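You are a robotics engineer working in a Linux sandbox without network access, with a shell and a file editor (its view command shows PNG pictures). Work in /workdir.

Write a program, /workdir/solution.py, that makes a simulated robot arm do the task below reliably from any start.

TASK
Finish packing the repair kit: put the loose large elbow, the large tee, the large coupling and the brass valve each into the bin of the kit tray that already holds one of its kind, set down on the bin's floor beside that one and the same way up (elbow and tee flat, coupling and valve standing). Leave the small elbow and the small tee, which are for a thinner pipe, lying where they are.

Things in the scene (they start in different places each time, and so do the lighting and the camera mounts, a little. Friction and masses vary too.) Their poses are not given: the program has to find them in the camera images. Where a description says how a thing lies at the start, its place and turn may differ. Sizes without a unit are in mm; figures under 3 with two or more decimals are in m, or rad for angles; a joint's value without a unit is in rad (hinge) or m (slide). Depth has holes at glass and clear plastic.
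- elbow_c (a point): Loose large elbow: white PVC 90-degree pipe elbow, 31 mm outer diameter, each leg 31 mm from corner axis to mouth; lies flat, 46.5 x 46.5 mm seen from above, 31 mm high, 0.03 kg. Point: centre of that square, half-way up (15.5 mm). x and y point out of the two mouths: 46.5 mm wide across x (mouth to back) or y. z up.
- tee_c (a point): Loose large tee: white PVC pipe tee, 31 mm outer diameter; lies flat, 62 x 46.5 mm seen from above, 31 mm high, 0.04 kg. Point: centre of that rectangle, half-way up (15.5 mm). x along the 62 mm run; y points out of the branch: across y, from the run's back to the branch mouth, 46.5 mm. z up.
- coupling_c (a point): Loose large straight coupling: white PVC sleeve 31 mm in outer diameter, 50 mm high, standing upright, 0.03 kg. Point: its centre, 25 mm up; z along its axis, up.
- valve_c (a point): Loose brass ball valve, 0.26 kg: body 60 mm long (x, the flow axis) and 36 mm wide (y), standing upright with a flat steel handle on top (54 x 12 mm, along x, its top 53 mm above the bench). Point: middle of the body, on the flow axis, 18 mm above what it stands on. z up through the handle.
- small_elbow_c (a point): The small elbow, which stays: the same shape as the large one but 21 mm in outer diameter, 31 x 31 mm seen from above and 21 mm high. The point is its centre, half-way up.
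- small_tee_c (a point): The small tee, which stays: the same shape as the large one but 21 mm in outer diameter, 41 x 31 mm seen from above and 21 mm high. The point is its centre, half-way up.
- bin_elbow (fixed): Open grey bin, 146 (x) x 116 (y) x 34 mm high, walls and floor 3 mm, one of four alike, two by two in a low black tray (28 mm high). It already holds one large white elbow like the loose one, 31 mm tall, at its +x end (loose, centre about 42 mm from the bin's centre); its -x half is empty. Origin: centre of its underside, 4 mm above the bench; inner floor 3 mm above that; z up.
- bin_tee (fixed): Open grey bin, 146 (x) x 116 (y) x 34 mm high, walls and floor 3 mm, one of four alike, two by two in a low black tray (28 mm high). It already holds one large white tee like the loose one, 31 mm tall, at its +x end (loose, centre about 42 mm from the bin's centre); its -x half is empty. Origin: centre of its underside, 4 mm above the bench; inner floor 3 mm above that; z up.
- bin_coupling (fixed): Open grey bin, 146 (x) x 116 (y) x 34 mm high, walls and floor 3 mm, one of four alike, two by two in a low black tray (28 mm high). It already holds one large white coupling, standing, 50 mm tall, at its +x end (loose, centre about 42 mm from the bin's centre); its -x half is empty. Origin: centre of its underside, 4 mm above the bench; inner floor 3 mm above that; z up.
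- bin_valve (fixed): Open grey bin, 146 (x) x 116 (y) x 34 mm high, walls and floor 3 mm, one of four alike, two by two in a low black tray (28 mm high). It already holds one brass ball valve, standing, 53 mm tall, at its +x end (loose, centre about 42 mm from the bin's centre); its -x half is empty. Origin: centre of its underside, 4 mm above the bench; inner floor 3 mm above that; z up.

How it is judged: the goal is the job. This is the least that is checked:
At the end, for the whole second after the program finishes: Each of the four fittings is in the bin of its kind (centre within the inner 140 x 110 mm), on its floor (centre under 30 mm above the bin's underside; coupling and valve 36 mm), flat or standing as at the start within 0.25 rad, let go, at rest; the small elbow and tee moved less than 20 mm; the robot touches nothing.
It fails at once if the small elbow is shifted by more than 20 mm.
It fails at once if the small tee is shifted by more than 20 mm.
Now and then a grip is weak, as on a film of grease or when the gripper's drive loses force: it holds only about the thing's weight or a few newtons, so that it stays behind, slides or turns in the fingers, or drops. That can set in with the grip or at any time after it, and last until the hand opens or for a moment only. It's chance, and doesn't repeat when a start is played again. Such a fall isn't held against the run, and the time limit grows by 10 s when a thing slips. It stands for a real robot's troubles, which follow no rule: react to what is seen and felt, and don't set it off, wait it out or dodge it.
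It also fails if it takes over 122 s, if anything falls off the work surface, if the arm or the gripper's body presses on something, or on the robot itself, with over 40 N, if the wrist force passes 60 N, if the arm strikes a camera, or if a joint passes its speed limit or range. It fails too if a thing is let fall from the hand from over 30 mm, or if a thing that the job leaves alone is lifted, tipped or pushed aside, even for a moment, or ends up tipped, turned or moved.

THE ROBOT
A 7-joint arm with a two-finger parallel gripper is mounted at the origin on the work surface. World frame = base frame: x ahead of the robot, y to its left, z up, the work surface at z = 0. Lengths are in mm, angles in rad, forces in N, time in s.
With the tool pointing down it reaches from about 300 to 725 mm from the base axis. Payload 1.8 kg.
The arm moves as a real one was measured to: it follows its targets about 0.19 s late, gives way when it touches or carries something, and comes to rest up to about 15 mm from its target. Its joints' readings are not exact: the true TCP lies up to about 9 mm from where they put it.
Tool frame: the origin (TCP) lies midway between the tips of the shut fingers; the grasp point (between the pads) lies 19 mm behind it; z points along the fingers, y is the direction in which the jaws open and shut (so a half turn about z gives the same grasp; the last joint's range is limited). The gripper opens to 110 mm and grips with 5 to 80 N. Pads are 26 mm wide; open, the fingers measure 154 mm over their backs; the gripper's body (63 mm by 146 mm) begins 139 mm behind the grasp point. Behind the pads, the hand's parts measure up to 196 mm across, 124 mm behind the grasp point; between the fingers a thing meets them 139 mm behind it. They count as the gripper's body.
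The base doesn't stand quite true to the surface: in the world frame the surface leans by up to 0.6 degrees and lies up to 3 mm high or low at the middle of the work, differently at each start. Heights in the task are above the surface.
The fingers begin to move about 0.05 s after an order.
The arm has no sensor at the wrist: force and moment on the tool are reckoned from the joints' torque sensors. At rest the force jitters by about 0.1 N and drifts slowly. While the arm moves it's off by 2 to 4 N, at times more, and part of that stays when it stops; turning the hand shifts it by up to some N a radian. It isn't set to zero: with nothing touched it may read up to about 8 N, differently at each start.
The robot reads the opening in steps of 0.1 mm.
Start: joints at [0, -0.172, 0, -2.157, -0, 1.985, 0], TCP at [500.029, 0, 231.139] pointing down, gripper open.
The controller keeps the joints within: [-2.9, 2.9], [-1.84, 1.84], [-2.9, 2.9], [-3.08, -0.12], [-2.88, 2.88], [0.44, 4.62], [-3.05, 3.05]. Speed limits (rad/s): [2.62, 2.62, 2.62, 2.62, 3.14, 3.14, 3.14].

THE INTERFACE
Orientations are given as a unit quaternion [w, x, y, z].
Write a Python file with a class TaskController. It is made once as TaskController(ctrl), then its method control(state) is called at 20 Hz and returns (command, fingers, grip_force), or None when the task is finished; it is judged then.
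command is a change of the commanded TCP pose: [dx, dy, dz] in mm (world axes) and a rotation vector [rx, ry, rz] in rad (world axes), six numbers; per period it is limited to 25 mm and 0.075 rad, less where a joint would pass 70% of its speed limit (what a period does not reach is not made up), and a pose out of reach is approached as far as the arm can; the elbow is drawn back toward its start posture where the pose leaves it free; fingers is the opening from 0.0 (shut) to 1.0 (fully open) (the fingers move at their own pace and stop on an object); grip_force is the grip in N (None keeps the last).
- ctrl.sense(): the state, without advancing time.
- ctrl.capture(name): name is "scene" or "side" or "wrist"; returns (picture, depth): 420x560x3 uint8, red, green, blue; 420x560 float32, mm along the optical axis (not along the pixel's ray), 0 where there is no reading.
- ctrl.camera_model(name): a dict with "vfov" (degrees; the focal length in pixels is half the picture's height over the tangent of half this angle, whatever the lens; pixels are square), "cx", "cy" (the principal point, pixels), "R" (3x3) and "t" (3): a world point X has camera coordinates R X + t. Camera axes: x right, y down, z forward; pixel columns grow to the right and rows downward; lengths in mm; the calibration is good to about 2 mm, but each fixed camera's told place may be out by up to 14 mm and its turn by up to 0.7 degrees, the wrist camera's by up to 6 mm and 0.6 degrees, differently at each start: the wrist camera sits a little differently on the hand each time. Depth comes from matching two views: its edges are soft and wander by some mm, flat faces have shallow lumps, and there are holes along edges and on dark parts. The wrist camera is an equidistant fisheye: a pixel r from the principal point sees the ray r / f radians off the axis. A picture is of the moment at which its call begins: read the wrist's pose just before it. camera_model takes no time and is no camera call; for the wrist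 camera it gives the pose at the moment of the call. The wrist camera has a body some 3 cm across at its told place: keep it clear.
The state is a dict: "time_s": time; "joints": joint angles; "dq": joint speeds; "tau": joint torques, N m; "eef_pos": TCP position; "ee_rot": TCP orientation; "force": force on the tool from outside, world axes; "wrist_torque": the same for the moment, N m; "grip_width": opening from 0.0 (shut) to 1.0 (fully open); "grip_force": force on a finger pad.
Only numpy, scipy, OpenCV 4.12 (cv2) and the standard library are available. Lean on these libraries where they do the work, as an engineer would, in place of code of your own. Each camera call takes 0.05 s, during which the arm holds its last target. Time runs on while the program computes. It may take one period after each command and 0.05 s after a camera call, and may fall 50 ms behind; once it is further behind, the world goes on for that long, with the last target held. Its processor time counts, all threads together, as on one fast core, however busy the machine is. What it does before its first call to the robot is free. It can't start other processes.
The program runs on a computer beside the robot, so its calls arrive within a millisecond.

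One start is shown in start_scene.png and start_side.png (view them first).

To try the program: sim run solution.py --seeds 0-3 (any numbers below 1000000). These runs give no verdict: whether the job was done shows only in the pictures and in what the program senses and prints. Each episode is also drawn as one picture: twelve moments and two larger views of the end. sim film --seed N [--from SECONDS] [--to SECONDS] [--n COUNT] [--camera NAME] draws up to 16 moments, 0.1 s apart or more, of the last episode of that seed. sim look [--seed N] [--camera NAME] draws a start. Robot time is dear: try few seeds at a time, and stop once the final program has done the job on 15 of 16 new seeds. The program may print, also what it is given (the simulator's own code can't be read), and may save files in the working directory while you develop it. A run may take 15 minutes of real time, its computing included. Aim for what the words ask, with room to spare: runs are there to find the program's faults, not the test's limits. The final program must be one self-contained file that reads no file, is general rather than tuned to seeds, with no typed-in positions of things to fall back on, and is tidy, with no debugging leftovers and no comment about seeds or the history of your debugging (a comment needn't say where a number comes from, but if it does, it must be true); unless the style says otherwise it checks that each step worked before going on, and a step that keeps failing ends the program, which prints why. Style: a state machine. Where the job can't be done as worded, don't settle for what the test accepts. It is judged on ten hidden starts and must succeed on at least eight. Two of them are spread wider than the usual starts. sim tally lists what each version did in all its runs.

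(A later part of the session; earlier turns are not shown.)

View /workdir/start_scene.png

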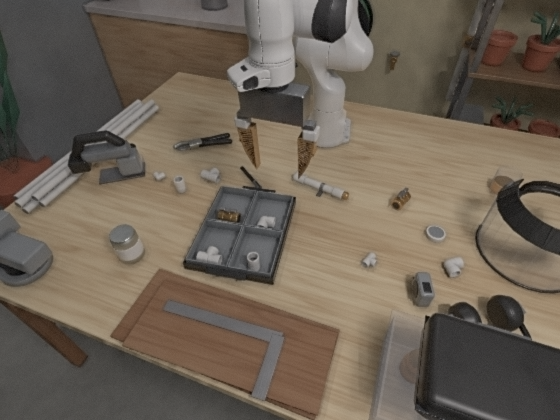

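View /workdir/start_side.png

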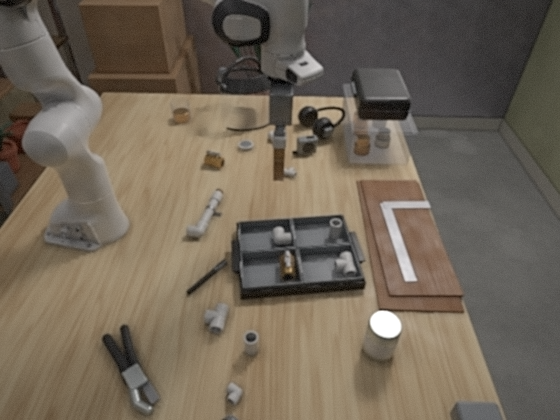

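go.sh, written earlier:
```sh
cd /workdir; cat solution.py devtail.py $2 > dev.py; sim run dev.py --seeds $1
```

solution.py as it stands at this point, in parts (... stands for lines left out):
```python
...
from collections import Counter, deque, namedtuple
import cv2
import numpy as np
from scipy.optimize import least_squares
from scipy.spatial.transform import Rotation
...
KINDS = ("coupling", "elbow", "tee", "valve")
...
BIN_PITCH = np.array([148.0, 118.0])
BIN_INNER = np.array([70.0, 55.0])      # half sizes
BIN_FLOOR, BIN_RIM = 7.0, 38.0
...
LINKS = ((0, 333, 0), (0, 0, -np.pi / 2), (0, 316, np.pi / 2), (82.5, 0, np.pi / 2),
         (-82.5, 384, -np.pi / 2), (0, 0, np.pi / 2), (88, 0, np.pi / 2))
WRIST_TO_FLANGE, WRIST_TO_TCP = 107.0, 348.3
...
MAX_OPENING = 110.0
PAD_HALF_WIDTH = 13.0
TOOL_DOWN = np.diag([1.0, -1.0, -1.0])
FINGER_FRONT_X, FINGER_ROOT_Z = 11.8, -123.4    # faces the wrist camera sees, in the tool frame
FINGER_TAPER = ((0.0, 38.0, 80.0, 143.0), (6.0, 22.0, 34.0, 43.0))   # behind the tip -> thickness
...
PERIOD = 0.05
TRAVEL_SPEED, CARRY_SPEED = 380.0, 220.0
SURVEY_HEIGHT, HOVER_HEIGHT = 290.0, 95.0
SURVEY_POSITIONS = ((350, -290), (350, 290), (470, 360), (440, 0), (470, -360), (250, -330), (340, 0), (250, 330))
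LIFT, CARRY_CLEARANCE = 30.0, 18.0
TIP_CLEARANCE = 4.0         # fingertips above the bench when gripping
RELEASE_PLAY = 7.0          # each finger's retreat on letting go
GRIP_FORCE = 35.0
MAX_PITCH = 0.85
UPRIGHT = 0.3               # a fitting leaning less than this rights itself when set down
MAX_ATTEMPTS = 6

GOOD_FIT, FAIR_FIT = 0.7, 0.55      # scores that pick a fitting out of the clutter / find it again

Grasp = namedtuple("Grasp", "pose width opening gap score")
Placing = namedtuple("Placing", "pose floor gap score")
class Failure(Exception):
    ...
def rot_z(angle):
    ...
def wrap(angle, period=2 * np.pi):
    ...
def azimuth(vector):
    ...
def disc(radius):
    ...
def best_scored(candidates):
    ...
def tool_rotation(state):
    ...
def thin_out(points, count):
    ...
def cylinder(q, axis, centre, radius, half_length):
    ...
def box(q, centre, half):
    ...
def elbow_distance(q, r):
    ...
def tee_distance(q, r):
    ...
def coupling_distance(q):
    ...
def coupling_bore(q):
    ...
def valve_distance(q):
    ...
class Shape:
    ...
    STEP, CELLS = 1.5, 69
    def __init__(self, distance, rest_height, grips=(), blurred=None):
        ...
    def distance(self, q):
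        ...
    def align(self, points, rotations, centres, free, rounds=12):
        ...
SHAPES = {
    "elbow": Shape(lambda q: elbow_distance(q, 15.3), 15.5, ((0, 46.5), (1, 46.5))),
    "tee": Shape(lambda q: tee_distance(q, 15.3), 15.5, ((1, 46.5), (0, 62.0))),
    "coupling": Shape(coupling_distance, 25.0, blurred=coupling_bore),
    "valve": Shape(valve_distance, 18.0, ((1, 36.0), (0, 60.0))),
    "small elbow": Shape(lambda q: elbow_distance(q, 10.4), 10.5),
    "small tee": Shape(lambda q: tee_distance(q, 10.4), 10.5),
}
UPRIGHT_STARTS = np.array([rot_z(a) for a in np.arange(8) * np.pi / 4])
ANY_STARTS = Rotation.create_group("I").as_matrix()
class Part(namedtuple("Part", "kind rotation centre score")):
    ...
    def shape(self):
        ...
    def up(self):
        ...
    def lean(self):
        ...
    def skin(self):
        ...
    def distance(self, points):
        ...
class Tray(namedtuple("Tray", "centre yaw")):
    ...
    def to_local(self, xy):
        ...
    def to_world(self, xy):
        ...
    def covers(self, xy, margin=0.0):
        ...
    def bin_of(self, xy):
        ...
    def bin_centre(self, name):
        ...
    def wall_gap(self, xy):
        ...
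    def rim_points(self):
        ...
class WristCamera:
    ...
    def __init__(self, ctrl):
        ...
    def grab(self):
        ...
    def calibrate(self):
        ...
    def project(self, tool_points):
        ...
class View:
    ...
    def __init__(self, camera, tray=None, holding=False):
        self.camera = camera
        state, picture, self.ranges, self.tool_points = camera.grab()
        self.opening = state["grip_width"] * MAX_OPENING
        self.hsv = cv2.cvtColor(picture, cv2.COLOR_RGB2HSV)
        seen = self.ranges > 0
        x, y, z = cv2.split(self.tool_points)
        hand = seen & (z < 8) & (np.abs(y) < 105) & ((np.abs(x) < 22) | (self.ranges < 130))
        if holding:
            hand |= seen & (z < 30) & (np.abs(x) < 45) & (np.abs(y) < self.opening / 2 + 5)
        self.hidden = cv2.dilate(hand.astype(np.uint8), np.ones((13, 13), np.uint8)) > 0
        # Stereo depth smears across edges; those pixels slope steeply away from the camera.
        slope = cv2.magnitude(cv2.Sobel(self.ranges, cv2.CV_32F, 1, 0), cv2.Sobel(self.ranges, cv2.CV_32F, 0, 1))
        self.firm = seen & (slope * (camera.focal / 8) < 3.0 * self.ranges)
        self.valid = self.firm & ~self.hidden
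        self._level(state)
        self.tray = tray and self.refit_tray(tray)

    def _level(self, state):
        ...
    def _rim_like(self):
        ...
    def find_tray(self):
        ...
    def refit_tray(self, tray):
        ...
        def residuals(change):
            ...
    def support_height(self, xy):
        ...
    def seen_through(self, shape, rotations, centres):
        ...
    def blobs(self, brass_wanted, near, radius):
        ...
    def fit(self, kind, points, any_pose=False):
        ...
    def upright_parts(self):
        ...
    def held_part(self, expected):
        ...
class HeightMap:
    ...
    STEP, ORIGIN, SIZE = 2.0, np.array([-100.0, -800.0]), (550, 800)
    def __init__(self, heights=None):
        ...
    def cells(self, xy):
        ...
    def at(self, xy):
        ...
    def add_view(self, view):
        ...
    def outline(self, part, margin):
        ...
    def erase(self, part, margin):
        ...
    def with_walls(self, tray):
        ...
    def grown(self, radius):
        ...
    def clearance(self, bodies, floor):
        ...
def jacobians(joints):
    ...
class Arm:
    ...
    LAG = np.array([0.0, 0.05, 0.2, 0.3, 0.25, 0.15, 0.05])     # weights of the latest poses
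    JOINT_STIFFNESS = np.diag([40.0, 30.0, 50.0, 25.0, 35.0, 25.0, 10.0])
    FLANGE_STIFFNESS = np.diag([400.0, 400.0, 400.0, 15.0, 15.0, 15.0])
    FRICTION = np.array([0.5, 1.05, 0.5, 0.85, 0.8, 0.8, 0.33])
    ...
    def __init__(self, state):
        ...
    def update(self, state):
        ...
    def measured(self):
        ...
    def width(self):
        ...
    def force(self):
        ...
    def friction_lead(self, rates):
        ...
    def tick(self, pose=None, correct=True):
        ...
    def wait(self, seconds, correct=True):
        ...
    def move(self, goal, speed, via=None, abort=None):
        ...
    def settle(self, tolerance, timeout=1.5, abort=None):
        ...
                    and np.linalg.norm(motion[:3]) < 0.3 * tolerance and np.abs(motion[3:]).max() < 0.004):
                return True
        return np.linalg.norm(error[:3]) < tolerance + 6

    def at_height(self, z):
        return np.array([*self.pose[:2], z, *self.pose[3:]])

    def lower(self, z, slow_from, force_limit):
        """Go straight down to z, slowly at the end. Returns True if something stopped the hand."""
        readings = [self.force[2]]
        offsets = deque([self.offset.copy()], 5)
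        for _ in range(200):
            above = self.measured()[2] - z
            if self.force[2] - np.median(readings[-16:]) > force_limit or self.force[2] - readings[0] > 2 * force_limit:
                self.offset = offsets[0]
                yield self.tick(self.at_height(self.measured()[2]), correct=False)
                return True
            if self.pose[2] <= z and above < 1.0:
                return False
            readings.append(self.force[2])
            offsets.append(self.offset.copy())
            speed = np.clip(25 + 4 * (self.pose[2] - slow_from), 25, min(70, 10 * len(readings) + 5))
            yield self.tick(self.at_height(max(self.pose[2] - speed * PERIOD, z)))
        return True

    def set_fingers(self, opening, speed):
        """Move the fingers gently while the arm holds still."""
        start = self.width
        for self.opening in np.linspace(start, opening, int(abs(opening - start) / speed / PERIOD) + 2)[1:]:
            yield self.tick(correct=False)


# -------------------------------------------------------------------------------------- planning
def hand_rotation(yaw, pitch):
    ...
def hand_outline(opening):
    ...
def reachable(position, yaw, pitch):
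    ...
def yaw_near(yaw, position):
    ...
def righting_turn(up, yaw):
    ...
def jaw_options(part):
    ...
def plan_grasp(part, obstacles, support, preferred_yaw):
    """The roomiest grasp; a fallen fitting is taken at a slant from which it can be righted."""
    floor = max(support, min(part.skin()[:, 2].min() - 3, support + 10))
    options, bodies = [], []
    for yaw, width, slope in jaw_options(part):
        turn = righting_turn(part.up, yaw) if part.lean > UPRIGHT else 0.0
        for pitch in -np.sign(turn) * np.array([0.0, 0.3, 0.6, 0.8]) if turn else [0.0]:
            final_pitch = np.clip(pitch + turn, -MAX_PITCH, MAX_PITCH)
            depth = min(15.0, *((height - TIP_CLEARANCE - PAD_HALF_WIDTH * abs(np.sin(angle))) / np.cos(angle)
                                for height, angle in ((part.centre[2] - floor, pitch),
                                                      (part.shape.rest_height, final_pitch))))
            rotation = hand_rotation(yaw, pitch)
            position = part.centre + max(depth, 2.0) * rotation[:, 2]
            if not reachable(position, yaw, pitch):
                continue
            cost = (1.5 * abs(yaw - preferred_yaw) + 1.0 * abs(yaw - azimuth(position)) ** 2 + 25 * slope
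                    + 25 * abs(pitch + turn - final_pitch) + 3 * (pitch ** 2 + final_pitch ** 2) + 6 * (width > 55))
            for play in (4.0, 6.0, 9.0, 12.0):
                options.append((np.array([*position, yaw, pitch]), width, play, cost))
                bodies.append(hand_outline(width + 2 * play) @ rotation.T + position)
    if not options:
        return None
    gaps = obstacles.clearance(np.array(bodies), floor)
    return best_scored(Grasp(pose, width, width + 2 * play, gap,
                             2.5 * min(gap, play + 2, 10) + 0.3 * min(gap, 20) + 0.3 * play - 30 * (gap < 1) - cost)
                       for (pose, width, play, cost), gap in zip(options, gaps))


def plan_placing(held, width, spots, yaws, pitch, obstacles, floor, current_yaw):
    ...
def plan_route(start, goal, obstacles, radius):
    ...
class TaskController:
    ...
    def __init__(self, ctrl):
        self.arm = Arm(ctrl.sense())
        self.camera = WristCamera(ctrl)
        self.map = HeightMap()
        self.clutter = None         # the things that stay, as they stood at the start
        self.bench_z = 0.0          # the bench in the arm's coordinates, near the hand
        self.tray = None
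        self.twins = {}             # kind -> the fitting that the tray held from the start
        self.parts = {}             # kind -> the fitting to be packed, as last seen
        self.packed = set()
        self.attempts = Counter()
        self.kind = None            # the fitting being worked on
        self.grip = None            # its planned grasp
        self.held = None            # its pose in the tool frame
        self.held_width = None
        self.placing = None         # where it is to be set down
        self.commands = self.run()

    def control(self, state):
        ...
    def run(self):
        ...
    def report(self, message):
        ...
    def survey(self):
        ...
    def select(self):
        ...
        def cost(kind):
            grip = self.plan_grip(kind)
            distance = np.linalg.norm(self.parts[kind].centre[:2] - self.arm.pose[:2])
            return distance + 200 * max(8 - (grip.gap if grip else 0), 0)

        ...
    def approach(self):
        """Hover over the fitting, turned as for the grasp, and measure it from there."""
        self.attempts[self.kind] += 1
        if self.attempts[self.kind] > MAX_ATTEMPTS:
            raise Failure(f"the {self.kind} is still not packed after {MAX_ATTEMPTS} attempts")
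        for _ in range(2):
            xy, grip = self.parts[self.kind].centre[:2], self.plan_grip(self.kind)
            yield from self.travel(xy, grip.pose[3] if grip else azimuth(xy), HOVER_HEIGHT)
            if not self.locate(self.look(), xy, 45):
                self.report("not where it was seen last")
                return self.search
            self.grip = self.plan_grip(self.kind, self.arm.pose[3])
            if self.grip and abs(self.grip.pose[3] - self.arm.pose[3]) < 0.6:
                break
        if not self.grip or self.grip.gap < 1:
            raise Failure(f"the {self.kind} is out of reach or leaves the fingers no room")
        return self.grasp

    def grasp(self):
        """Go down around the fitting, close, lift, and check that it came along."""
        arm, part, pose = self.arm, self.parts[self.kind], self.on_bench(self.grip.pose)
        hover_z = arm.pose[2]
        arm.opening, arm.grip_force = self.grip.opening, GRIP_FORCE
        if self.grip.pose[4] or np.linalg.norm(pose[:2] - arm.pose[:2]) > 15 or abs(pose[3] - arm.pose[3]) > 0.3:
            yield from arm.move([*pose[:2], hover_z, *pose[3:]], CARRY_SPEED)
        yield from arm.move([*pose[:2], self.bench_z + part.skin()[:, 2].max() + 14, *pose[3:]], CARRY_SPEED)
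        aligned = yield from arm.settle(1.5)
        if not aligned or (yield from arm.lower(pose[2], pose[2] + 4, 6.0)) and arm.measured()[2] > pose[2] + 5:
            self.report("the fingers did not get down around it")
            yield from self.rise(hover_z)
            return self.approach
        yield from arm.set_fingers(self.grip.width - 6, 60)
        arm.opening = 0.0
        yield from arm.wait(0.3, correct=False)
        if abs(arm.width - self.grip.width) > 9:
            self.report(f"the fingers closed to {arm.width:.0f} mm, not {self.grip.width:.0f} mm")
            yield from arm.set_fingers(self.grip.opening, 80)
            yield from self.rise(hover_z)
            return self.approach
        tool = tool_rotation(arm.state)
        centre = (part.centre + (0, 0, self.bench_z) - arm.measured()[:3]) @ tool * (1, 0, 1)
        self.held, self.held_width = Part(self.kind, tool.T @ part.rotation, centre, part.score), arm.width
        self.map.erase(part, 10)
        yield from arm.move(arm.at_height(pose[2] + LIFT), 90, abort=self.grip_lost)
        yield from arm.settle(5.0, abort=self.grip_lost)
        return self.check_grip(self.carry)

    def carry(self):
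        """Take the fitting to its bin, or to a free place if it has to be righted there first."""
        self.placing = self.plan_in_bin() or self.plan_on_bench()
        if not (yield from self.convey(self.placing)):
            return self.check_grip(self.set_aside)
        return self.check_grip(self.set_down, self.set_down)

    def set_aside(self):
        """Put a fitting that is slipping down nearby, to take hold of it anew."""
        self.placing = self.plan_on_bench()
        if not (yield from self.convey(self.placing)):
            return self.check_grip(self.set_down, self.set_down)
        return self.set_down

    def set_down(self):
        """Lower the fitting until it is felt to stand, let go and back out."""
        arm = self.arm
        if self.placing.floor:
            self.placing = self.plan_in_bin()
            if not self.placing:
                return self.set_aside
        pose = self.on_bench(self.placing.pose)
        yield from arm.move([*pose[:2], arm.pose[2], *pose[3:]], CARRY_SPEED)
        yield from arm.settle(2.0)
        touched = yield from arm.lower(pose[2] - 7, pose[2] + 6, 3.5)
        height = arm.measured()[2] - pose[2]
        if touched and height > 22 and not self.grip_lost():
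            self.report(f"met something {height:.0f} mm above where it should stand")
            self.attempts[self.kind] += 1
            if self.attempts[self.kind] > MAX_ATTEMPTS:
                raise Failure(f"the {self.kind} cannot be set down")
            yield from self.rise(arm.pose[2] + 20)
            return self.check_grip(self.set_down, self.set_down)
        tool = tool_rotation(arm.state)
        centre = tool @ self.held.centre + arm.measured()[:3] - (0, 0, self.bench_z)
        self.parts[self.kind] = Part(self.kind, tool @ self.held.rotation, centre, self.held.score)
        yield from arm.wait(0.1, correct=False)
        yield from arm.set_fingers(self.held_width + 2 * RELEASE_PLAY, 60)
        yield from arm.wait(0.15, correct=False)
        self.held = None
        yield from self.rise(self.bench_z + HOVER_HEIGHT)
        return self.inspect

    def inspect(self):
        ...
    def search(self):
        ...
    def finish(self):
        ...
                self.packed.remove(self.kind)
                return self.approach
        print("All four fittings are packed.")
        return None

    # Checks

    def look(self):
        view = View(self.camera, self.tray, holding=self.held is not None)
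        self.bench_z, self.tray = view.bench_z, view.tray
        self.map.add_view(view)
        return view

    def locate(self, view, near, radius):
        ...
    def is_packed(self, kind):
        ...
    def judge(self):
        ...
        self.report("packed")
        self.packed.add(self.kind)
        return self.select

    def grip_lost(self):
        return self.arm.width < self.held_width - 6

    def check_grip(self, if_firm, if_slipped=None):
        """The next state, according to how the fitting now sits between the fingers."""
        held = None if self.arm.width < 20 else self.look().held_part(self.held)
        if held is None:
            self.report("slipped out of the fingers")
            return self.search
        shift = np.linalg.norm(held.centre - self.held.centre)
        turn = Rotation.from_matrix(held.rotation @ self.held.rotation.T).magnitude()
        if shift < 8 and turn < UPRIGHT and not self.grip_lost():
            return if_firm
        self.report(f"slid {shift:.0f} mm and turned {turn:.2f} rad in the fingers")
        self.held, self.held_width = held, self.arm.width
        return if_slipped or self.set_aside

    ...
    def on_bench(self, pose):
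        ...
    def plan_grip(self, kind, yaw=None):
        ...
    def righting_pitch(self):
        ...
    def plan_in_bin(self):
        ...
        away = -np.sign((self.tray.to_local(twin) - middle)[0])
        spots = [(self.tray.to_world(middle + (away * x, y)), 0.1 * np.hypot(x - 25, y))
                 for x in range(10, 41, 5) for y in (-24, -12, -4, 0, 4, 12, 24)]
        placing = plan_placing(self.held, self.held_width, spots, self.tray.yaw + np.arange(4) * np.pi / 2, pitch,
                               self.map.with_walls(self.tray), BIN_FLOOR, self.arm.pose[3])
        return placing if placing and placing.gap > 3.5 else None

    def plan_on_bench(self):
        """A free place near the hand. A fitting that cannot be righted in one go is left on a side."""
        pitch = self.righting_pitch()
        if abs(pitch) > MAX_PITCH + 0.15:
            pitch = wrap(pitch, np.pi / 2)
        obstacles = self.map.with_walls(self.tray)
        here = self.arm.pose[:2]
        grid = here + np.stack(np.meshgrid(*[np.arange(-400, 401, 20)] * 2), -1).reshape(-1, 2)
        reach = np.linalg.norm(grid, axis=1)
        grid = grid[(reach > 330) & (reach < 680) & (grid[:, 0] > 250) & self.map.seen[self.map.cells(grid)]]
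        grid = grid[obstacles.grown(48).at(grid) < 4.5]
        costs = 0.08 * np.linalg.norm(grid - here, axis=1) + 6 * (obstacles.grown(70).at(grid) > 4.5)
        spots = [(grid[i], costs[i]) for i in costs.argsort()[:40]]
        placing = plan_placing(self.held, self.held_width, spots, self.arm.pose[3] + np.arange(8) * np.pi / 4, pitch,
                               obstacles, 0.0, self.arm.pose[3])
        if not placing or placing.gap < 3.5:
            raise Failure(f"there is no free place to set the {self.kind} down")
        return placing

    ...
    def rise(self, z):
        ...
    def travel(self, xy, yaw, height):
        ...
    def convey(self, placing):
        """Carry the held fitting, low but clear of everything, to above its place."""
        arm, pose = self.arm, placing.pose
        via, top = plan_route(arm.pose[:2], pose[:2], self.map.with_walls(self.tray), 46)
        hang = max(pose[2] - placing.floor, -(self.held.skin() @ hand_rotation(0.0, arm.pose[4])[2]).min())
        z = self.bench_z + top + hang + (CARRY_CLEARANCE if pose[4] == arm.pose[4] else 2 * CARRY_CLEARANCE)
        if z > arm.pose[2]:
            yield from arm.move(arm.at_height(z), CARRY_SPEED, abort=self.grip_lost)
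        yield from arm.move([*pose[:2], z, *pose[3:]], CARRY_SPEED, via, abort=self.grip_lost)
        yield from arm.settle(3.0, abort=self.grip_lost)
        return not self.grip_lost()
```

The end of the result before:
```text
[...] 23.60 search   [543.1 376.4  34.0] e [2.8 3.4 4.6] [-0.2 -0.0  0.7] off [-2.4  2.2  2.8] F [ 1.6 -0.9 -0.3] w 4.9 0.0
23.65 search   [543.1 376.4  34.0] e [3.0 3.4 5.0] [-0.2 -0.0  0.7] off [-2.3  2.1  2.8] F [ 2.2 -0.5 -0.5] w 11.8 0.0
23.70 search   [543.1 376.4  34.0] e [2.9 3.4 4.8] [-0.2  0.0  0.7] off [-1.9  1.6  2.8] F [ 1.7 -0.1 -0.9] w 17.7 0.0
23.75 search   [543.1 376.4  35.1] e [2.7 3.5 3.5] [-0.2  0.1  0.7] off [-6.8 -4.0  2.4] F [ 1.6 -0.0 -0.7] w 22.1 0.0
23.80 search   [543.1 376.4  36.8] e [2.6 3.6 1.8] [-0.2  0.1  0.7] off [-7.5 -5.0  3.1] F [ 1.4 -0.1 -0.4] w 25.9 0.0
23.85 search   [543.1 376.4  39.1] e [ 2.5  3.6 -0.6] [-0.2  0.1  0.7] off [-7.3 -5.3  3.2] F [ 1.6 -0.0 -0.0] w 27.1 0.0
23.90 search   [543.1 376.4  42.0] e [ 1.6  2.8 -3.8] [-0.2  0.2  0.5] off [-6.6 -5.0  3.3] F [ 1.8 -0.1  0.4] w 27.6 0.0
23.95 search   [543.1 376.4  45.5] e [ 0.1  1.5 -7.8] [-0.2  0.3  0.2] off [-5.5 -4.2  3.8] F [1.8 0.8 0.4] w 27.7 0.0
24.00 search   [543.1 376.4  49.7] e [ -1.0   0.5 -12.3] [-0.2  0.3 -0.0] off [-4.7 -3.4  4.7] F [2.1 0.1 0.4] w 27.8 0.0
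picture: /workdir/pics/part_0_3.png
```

```bash
cd /workdir; python3 - <<'E'
s=open('solution.py').read()
def rep(a,b,n=1):
    global s
    assert s.count(a)==n,(a,s.count(a)); s=s.replace(a,b)
rep("hand |= seen & (z < 30) & (np.abs(x) < 45) & (np.abs(y) < self.opening / 2 + 5)","hand |= seen & (z < 55) & (np.abs(x) < 48) & (np.abs(y) < 36)")
rep("+ 6 * (width > 55))","+ 11 * (width > WIDE_GRIP))")
rep("GRIP_FORCE = 35.0\n","GRIP_FORCE = 35.0\nWIDE_GRIP = 55.0            # beyond this the fingers have no room to open in a bin\n")
rep("            return distance + 200 * max(8 - (grip.gap if grip else 0), 0)","            return distance + (200 * max(8 - grip.gap, 0) + 1000 * (grip.width > WIDE_GRIP) if grip else 5000)")
rep("        self.held_width = None\n","        self.held_width = None\n        self.weak_grip = False\n")
rep('''        self.map.erase(part, 10)
        yield from arm.rise(pose[2] + LIFT, 120, abort=self.grip_lost)
''','''        self.weak_grip = False
        self.map.erase(part, 10)
        yield from arm.rise(pose[2] + LIFT, 120, abort=self.grip_changed)
''')
a=s.index('    def carry(self'); b=s.index('        pose = self.on_bench(self.placing.pose)')
s=s[:a]+'''    def carry(self):
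        """Take the fitting to its bin, or to a free place if it has to be gripped anew first."""
        self.placing = self.plan_in_bin() or self.plan_on_bench()
        if not (yield from self.convey(self.placing)):
            return self.check_grip(self.carry, self.set_aside)
        return self.check_grip(self.aim, self.aim)

    def set_aside(self):
        """Put a fitting that is slipping down at the nearest place, to take hold of it anew."""
        self.placing = self.plan_right_here()
        if self.placing:
            return self.set_down
        self.placing = min(filter(None, (self.plan_in_bin(), self.plan_on_bench())),
                           key=lambda placing: np.linalg.norm(placing.pose[:2] - self.arm.pose[:2]))
        if not (yield from self.convey(self.placing)):
            return self.check_grip(self.set_aside, self.set_aside)
        return self.check_grip(self.aim, self.aim)

    def aim(self):
        """Correct the place by what is seen from right above it."""
        self.placing = self.plan_in_bin() if self.placing.floor else self.plan_right_here()
        if not self.placing:
            self.count_attempt()
            return self.set_aside
        pose = self.placing.pose
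        yield from self.arm.move([*pose[:2], self.arm.pose[2], *pose[3:]], CARRY_SPEED)
        yield from self.arm.settle(2.0)
        return self.set_down

    def set_down(self):
        """Lower the fitting until it is felt to stand, let go and back out."""
        arm = self.arm
'''+s[b:]
rep('''        yield from arm.move([*pose[:2], arm.pose[2], *pose[3:]], CARRY_SPEED)
        yield from arm.settle(2.0)
        touched = yield from arm.lower(pose[2] - 7, pose[2] + 6, 3.5)
        height = arm.measured()[2] - pose[2]
        if touched and height > 22 and not self.grip_lost():
            self.report(f"met something {height:.0f} mm above where it should stand")
            self.attempts[self.kind] += 1
            if self.attempts[self.kind] > MAX_ATTEMPTS:
                raise Failure(f"the {self.kind} cannot be set down")
            yield from arm.rise(arm.pose[2] + 20, CARRY_SPEED)
            return self.check_grip(self.set_down, self.set_down)
''','''        yield from arm.lower(pose[2] - 7, pose[2] + 6, 3.5, abort=self.grip_lost)
        height = arm.measured()[2] - pose[2]
        if self.grip_lost() and height > 8:
            return self.check_grip(self.set_aside, self.set_aside)
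        if height > 20:
            self.report(f"met something {height:.0f} mm above where it should stand")
            self.count_attempt()
            yield from arm.rise(arm.pose[2] + 15, CARRY_SPEED)
            yield from arm.wait(0.3)
            return self.check_grip(self.aim, self.aim)
''')
rep('''        self.attempts[self.kind] += 1
        if self.attempts[self.kind] > MAX_ATTEMPTS:
            raise Failure(f"the {self.kind} is still not packed after {MAX_ATTEMPTS} attempts")
''','''        self.count_attempt()
''')
rep('''    def look(self):''','''    def count_attempt(self):
        self.attempts[self.kind] += 1
        if self.attempts[self.kind] > MAX_ATTEMPTS:
            raise Failure(f"the {self.kind} is still not packed after {MAX_ATTEMPTS} attempts")

    def look(self):''')
rep("return self.check_grip(self.carry)","return self.check_grip(self.carry, self.set_aside)")
a=s.index('    def check_grip(self'); b=s.index('    # Plans')
s=s[:a]+'''    def grip_changed(self):
        """Whether the fitting is getting away, or the grip has newly gone weak."""
        return self.grip_lost() or (not self.weak_grip and self.arm.state["grip_force"] < GRIP_FORCE / 3)

    def check_grip(self, if_firm, if_slipping):
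        """The next state, according to how the fitting now sits between the fingers."""
        held = self.look().held_part(self.held)
        width, force = self.arm.width, self.arm.state["grip_force"]
        if width < 5 or (force < 0.2 and (held is None or self.grip_lost())):
            self.report("slipped out of the fingers")
            return self.search
        if held is None:        # hidden: it hangs from the fingertips
            held = self.held._replace(centre=np.array([0.0, 0.0, 22.0]))
        shift = np.linalg.norm(held.centre - self.held.centre)
        turn = Rotation.from_matrix(held.rotation @ self.held.rotation.T).magnitude()
        self.weak_grip = force < GRIP_FORCE / 3
        if shift < 8 and turn < UPRIGHT and not self.weak_grip and not self.grip_lost():
            return if_firm
        self.report(f"is held with {force:.0f} N, has slid {shift:.0f} mm and turned {turn:.2f} rad")
        self.held, self.held_width = held, width
        return if_slipping

'''+s[b:]
rep('''    def plan_on_bench(self):
        """A free place near the hand. A fitting that cannot be righted in one go is left on a side."""
        pitch = self.righting_pitch()
        if abs(pitch) > MAX_PITCH + 0.15:
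            pitch = wrap(pitch, np.pi / 2)
        obstacles''','''    def resting_pitch(self):
        """As righting_pitch, but a fitting that cannot be righted in one go is left on a side."""
        pitch = self.righting_pitch()
        return pitch if abs(pitch) < MAX_PITCH + 0.15 else wrap(pitch, np.pi / 2)

    def plan_right_here(self):
        """The place straight below the hand, or None if it is not free."""
        pose = self.arm.pose
        if abs(self.resting_pitch() - pose[4]) > UPRIGHT:
            return None
        xy = pose[:2] + (hand_rotation(*pose[3:]) @ self.held.centre)[:2]
        placing = plan_placing(self.held, self.held_width, [(xy, 0.0)], [pose[3]], pose[4],
                               self.obstacles(self.kind), self.view.support_height(xy), pose[3])
        return placing if placing and placing.gap > 3.5 else None

    def plan_on_bench(self):
        """A free place on the bench near the hand."""
        obstacles''')
rep("self.arm.pose[3] + np.arange(8) * np.pi / 4, pitch,\n                               obstacles, 0.0","self.arm.pose[3] + np.arange(8) * np.pi / 4,\n                               self.resting_pitch(), obstacles, 0.0")
a=s.index('        if z > arm.pose[2]:\n            yield from arm.move(arm.at_height(z), CARRY')
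s=s[:a]+'''        yield from arm.rise(z, 150, abort=self.grip_changed)
        yield from arm.move([*pose[:2], z, *pose[3:]], CARRY_SPEED, via, abort=self.grip_changed)
        yield from arm.settle(3.0, abort=self.grip_changed)
        if self.grip_changed():
            yield from arm.wait(0.15)
            return False
        return True
'''
rep('''    def lower(self, z, slow_from, force_limit):
        """Go straight down to z, slowly at the end. Returns True if something stopped the hand."""''','''    def lower(self, z, slow_from, force_limit, abort=None):
        """Go straight down to z, slowly at the end, or until the hand meets something."""''')
rep('''correct=False)
                return True
            if self.pose[2] <= z and self.measured()[2] < z + 1.0:
                return False
''','''correct=False)
                return
            if (self.pose[2] <= z and self.measured()[2] < z + 1.0) or (abort and abort()):
                return
''')
rep('''pace * PERIOD, z)))
        return True
''','''pace * PERIOD, z)))
''')
rep('''        aligned = yield from arm.settle(2.5)
        if not aligned or (yield from arm.lower(pose[2], pose[2], 6.0)) and arm.measured()[2] > pose[2] + 5:
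''','''        if (yield from arm.settle(2.5)):
            yield from arm.lower(pose[2], pose[2], 6.0)
        if arm.measured()[2] > pose[2] + 5:
''')
rep("        yield from arm.set_fingers(self.held_width + 2 * RELEASE_PLAY, 60)","        yield from arm.set_fingers(max(self.held_width, arm.width) + 2 * RELEASE_PLAY, 60)")
open('solution.py','w').write(s)
E
cat > inj.py <<'E'

# ---- fault injection: drop some fittings on the way
_Dev=TaskController
class TaskController(_Dev):
    def __init__(s,ctrl):
        super().__init__(ctrl); r=np.random.default_rng(); s.drop={k:r.uniform(0.1,1.0) for k in ['coupling','valve',r.choice(['elbow','tee'])]}; s.n=0; s.d0=None; print('drops',s.drop)
    def control(s,st):
        r=super().control(st)
        if r and s.sname=='carry' and s.kind in s.drop and s.placing is not None:
            d=np.linalg.norm(s.placing.pose[:2]-s.arm.pose[:2]); s.d0=s.d0 or d
            if d<=s.d0*(1-s.drop[s.kind])+3: del s.drop[s.kind]; s.n=3; s.d0=None; s.w=s.arm.width; print('%6.1f   INJECT drop at'%st['time_s'],s.arm.measured()[:3])
        if r and s.n: s.n-=1; r=(r[0],(s.w+12)/110,r[2])
        return r
E
time bash go.sh 5-6 inj.py
```

```text
seed 5: stopped at 119.02 s: the program stopped with an error, or used up its computing time (119.02 s, 1.57 s of it while the program computed)
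  peaks (forces smoothed over 0.04 s; joint_speed as a share of its limit): {'wrist_N': 7.97, 'joint_speed': 0.66}
  printed:
    Traceback (most recent call last):
      File "/workdir/dev.py", line 1260, in control
        r=super().control(st)
      File "/workdir/dev.py", line 1251, in control
        s.events.append(1); _pk.dump(dict(shots=s.rec.shots,log=s.log),open('data/r%s.pkl'%s.id,'wb'))
                            ~~~~~~~~^^^^^^^^^^^^^^^^^^^^^^^^^^^^^^^^^^^^^^^^^^^^^^^^^^^^^^^^^^^^^^^^^^
    OSError: [Errno 27] File too large
    ID 37093
    drops {'coupling': 0.13086447275703458, 'valve': 0.7069773648141016, np.str_('elbow'): 0.42971855793840663}
       6.5   grasp elbow [474.35 247.69   4.    -0.32   0.  ] open 70 gap 40 fit 0.95
             held [-1.15  0.03  0.33] turn 0.00 score 0.97 w 43.8
      11.9   INJECT drop at [598.94 172.45  62.01]
             held [-7.85 -6.91 31.66] turn 0.10 score -0.81 w 46.5
      12.2 s  elbow: is held with 0 N, has slid 33 mm and turned 0.10 rad
      12.5 s  elbow: slipped out of the fingers
      15.0 s  elbow: not packed yet, leaning 0.00 rad
      16.4   grasp elbow [647.17 205.92   4.     0.88   0.  ] open 70 gap 32 fit 0.96
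             held [ 2.14 -0.39  0.31] turn 0.00 score 0.97 w 44.2
             held [ 2.42 -0.3   0.42] turn 0.00 score 0.85 w 44.2
      25.6   placed [661.79 -52.43   9.14  -0.06   0.  ] gap 10
      26.1 s  elbow: packed
             in bin at [-11.09  -2.34] z 22.5 lean 0.00 fit 0.94
      28.2   grasp valve [ 475.58 -172.53    4.      0.35    0.  ] open 60 gap 24 fit 0.93
             held [ 1.53 -0.2  -0.08] turn 0.00 score 0.94 w 33.1
      33.5   INJECT drop at [595.36 -51.5   58.53]
             held [-4.91  4.85 33.71] turn 1.42 score 0.52 w 35.9
      33.7 s  valve: is held with 5 N, has slid 34 mm and turned 1.42 rad
             held [ 2.6  -2.53  0.7 ] turn 0.00 score 0.67 w 31.3
      40.2   placed [ 582.52 -179.89   48.23    0.03   -0.14] gap 40
      41.2 s  valve: not packed yet, leaning 1.56 rad
             in bin at [ -65.35 -158.53] z 30.9 lean 1.56 fit 0.79
      43.8   grasp valve [ 583.77 -212.7    26.1     1.04    0.8 ] open 60 gap 40 fit 0.86
             held [ 0.59  2.42 -3.39] turn 0.00 score 0.82 w 32.4
             held [-0.03  2.03 -3.41] turn 0.00 score 0.79 w 32.4
      59.7   placed [655.66  78.24  18.19  -0.08  -0.78] gap 10
      61.6 s  valve: packed
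             in bin at [-20.25   0.52] z 25.0 lean 0.00 fit 0.93
      65.1   grasp coupling [454.35 432.62  10.    -0.     0.  ] open 55 gap 40 fit 0.97
             held [-1.88 -0.4  -0.03] turn 0.00 score 0.93 w 27.4
      69.2   INJECT drop at [464.08 412.59  68.55]
             held [ 3.81  4.08 28.85] turn 0.40 score -0.23 w 30.1
      69.5 s  coupling: is held with 0 N, has slid 29 mm and turned 0.40 rad
      69.8 s  coupling: slipped out of the fingers
      72.1 s  coupling: not packed yet, leaning 1.56 rad
      73.6   grasp coupling [473.31 342.99   7.84   1.52   0.3 ] open 55 gap 24 fit 0.98
             held [ 1.7  -0.27 -1.41] turn 0.00 score 0.96 w 26.8
             held [ 1.72 -0.05 -1.33] turn 0.00 score 0.95 w 26.8
      82.2   placed [453.12 359.13   7.92   1.52   0.31] gap 31
      83.6 s  coupling: not packed yet, leaning 1.57 rad
             in bin at [-97.66 274.24] z 15.2 lean 1.57 fit 0.99
      84.0   grasp coupling [452.57 360.89   7.84   1.54   0.3 ] open 55 gap 32 fit 0.98
             held [ 1.92 -0.08 -1.02] turn 0.00 score 0.96 w 26.8
             held [ 1.85 -0.18 -0.98] turn 0.00 score 0.96 w 26.8
      92.0   placed [452.48 357.75   7.25   1.54   0.31] gap 32
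      93.3 s  coupling: not packed yet, leaning 1.57 rad
             in bin at [-98.07 272.47] z 15.2 lean 1.57 fit 0.99
      93.7   grasp coupling [451.98 359.28   7.84   1.54   0.3 ] open 55 gap 31 fit 0.99
             held [ 1.87 -0.11 -1.04] turn 0.00 score 0.96 w 26.8
             held [ 1.88 -0.05 -1.12] turn 0.00 score 0.96 w 26.8
     102.4   placed [451.89 376.23   6.86   1.54   0.31] gap 17
     103.7 s  coupling: not packed yet, leaning 1.57 rad
             in bin at [-99.74 289.89] z 15.3 lean 1.57 fit 0.99
     104.1   grasp coupling [451.41 377.08   7.84   1.54   0.3 ] open 55 gap 18 fit 0.98
             held [ 1.52 -0.09 -1.05] turn 0.00 score 0.95 w 26.8
             held [ 1.63 -0.42 -1.  ] turn 0.00 score 0.95 w 26.8
     112.3   placed [451.31 373.89   7.01   1.54   0.31] gap 17
     113.6 s  coupling: not packed yet, leaning 1.55 rad
             in bin at [-100.49  288.33] z 15.2 lean 1.55 fit 0.98
     114.0   grasp coupling [450.9  375.49   7.84   1.52   0.3 ] open 55 gap 20 fit 0.98
             held [ 1.64  0.12 -0.92] turn 0.00 score 0.95 w 26.8
seed 6: ran (64.87 s, 1.32 s of it while the program computed)
  peaks (forces smoothed over 0.04 s; joint_speed as a share of its limit): {'wrist_N': 13.74, 'joint_speed': 0.49}
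  printed:
    ID 09789
    drops {'coupling': 0.2342946024186029, 'valve': 0.7113031754596597, np.str_('tee'): 0.6815273300203979}
       6.3   grasp elbow [446.24 257.59   4.     0.57   0.  ] open 70 gap 40 fit 0.97
             held [-0.49 -0.77  0.8 ] turn 0.00 score 0.97 w 43.8
             held [ 0.04 -0.46  7.64] turn 0.00 score 0.88 w 42.7
             held [-0.25 -0.39  7.56] turn 0.00 score 0.83 w 42.7
      15.7   placed [411.08 -54.14   8.78  -0.04   0.  ] gap 10
      16.3 s  elbow: packed
             in bin at [-24.28   1.16] z 22.5 lean 0.00 fit 0.96
      18.0   grasp valve [ 377.1  -288.61    4.      0.73    0.  ] open 60 gap 40 fit 0.93
             held [ 3.68 -0.01  0.77] turn 0.00 score 0.94 w 31.9
      23.4   INJECT drop at [392.62 -78.51  64.9 ]
             held [ 3.34 -0.6  28.4 ] turn 0.84 score 0.82 w 34.6
      23.6 s  valve: is held with 1 N, has slid 29 mm and turned 0.84 rad
             held [ 1.96 -3.6   5.48] turn 0.00 score 0.93 w 12.5
      24.0 s  valve: is held with 8 N, has slid 7 mm and turned 0.00 rad
             held [ 0.16 -1.64  0.17] turn 0.00 score 0.94 w 9.4
      31.6   placed [426.03  79.74  41.36   1.53   0.84] gap 24
      33.2 s  valve: packed
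             in bin at [-20.38  -4.74] z 25.0 lean 0.00 fit 0.93
      35.8   grasp tee [ 602.62 -228.21    4.      1.17    0.  ] open 70 gap 40 fit 0.98
             held [ 1.79 -0.83  0.8 ] turn 0.00 score 0.98 w 43.1
      40.8   INJECT drop at [ 584.33 -143.47   64.35]
             held [-3.15  4.95 20.53] turn 0.08 score 0.13 w 45.8
      41.0 s  tee: is held with 0 N, has slid 21 mm and turned 0.08 rad
      41.4 s  tee: slipped out of the fingers
      43.7 s  tee: not packed yet, leaning 0.88 rad
      45.4 s  tee: not where it was seen last
      47.6 s  tee: not packed yet, leaning 0.83 rad
      49.4 s  tee: not where it was seen last
      51.5 s  tee: not packed yet, leaning 0.87 rad
      53.3 s  tee: not where it was seen last
      55.5 s  tee: not packed yet, leaning 0.83 rad
      57.3 s  tee: not where it was seen last
      59.5 s  tee: not packed yet, leaning 0.87 rad
      61.2 s  tee: not where it was seen last
      63.4 s  tee: not packed yet, leaning 0.85 rad
    Stopped approach the tee is still not packed after 6 attempts
seed 5 drawn, picture: /workdir/pics/film_17_5.png
seed 6 drawn, picture: /workdir/pics/film_17_6.png
2 run

real	2m19.577s
user	0m0.031s
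sys	0m0.002s
```

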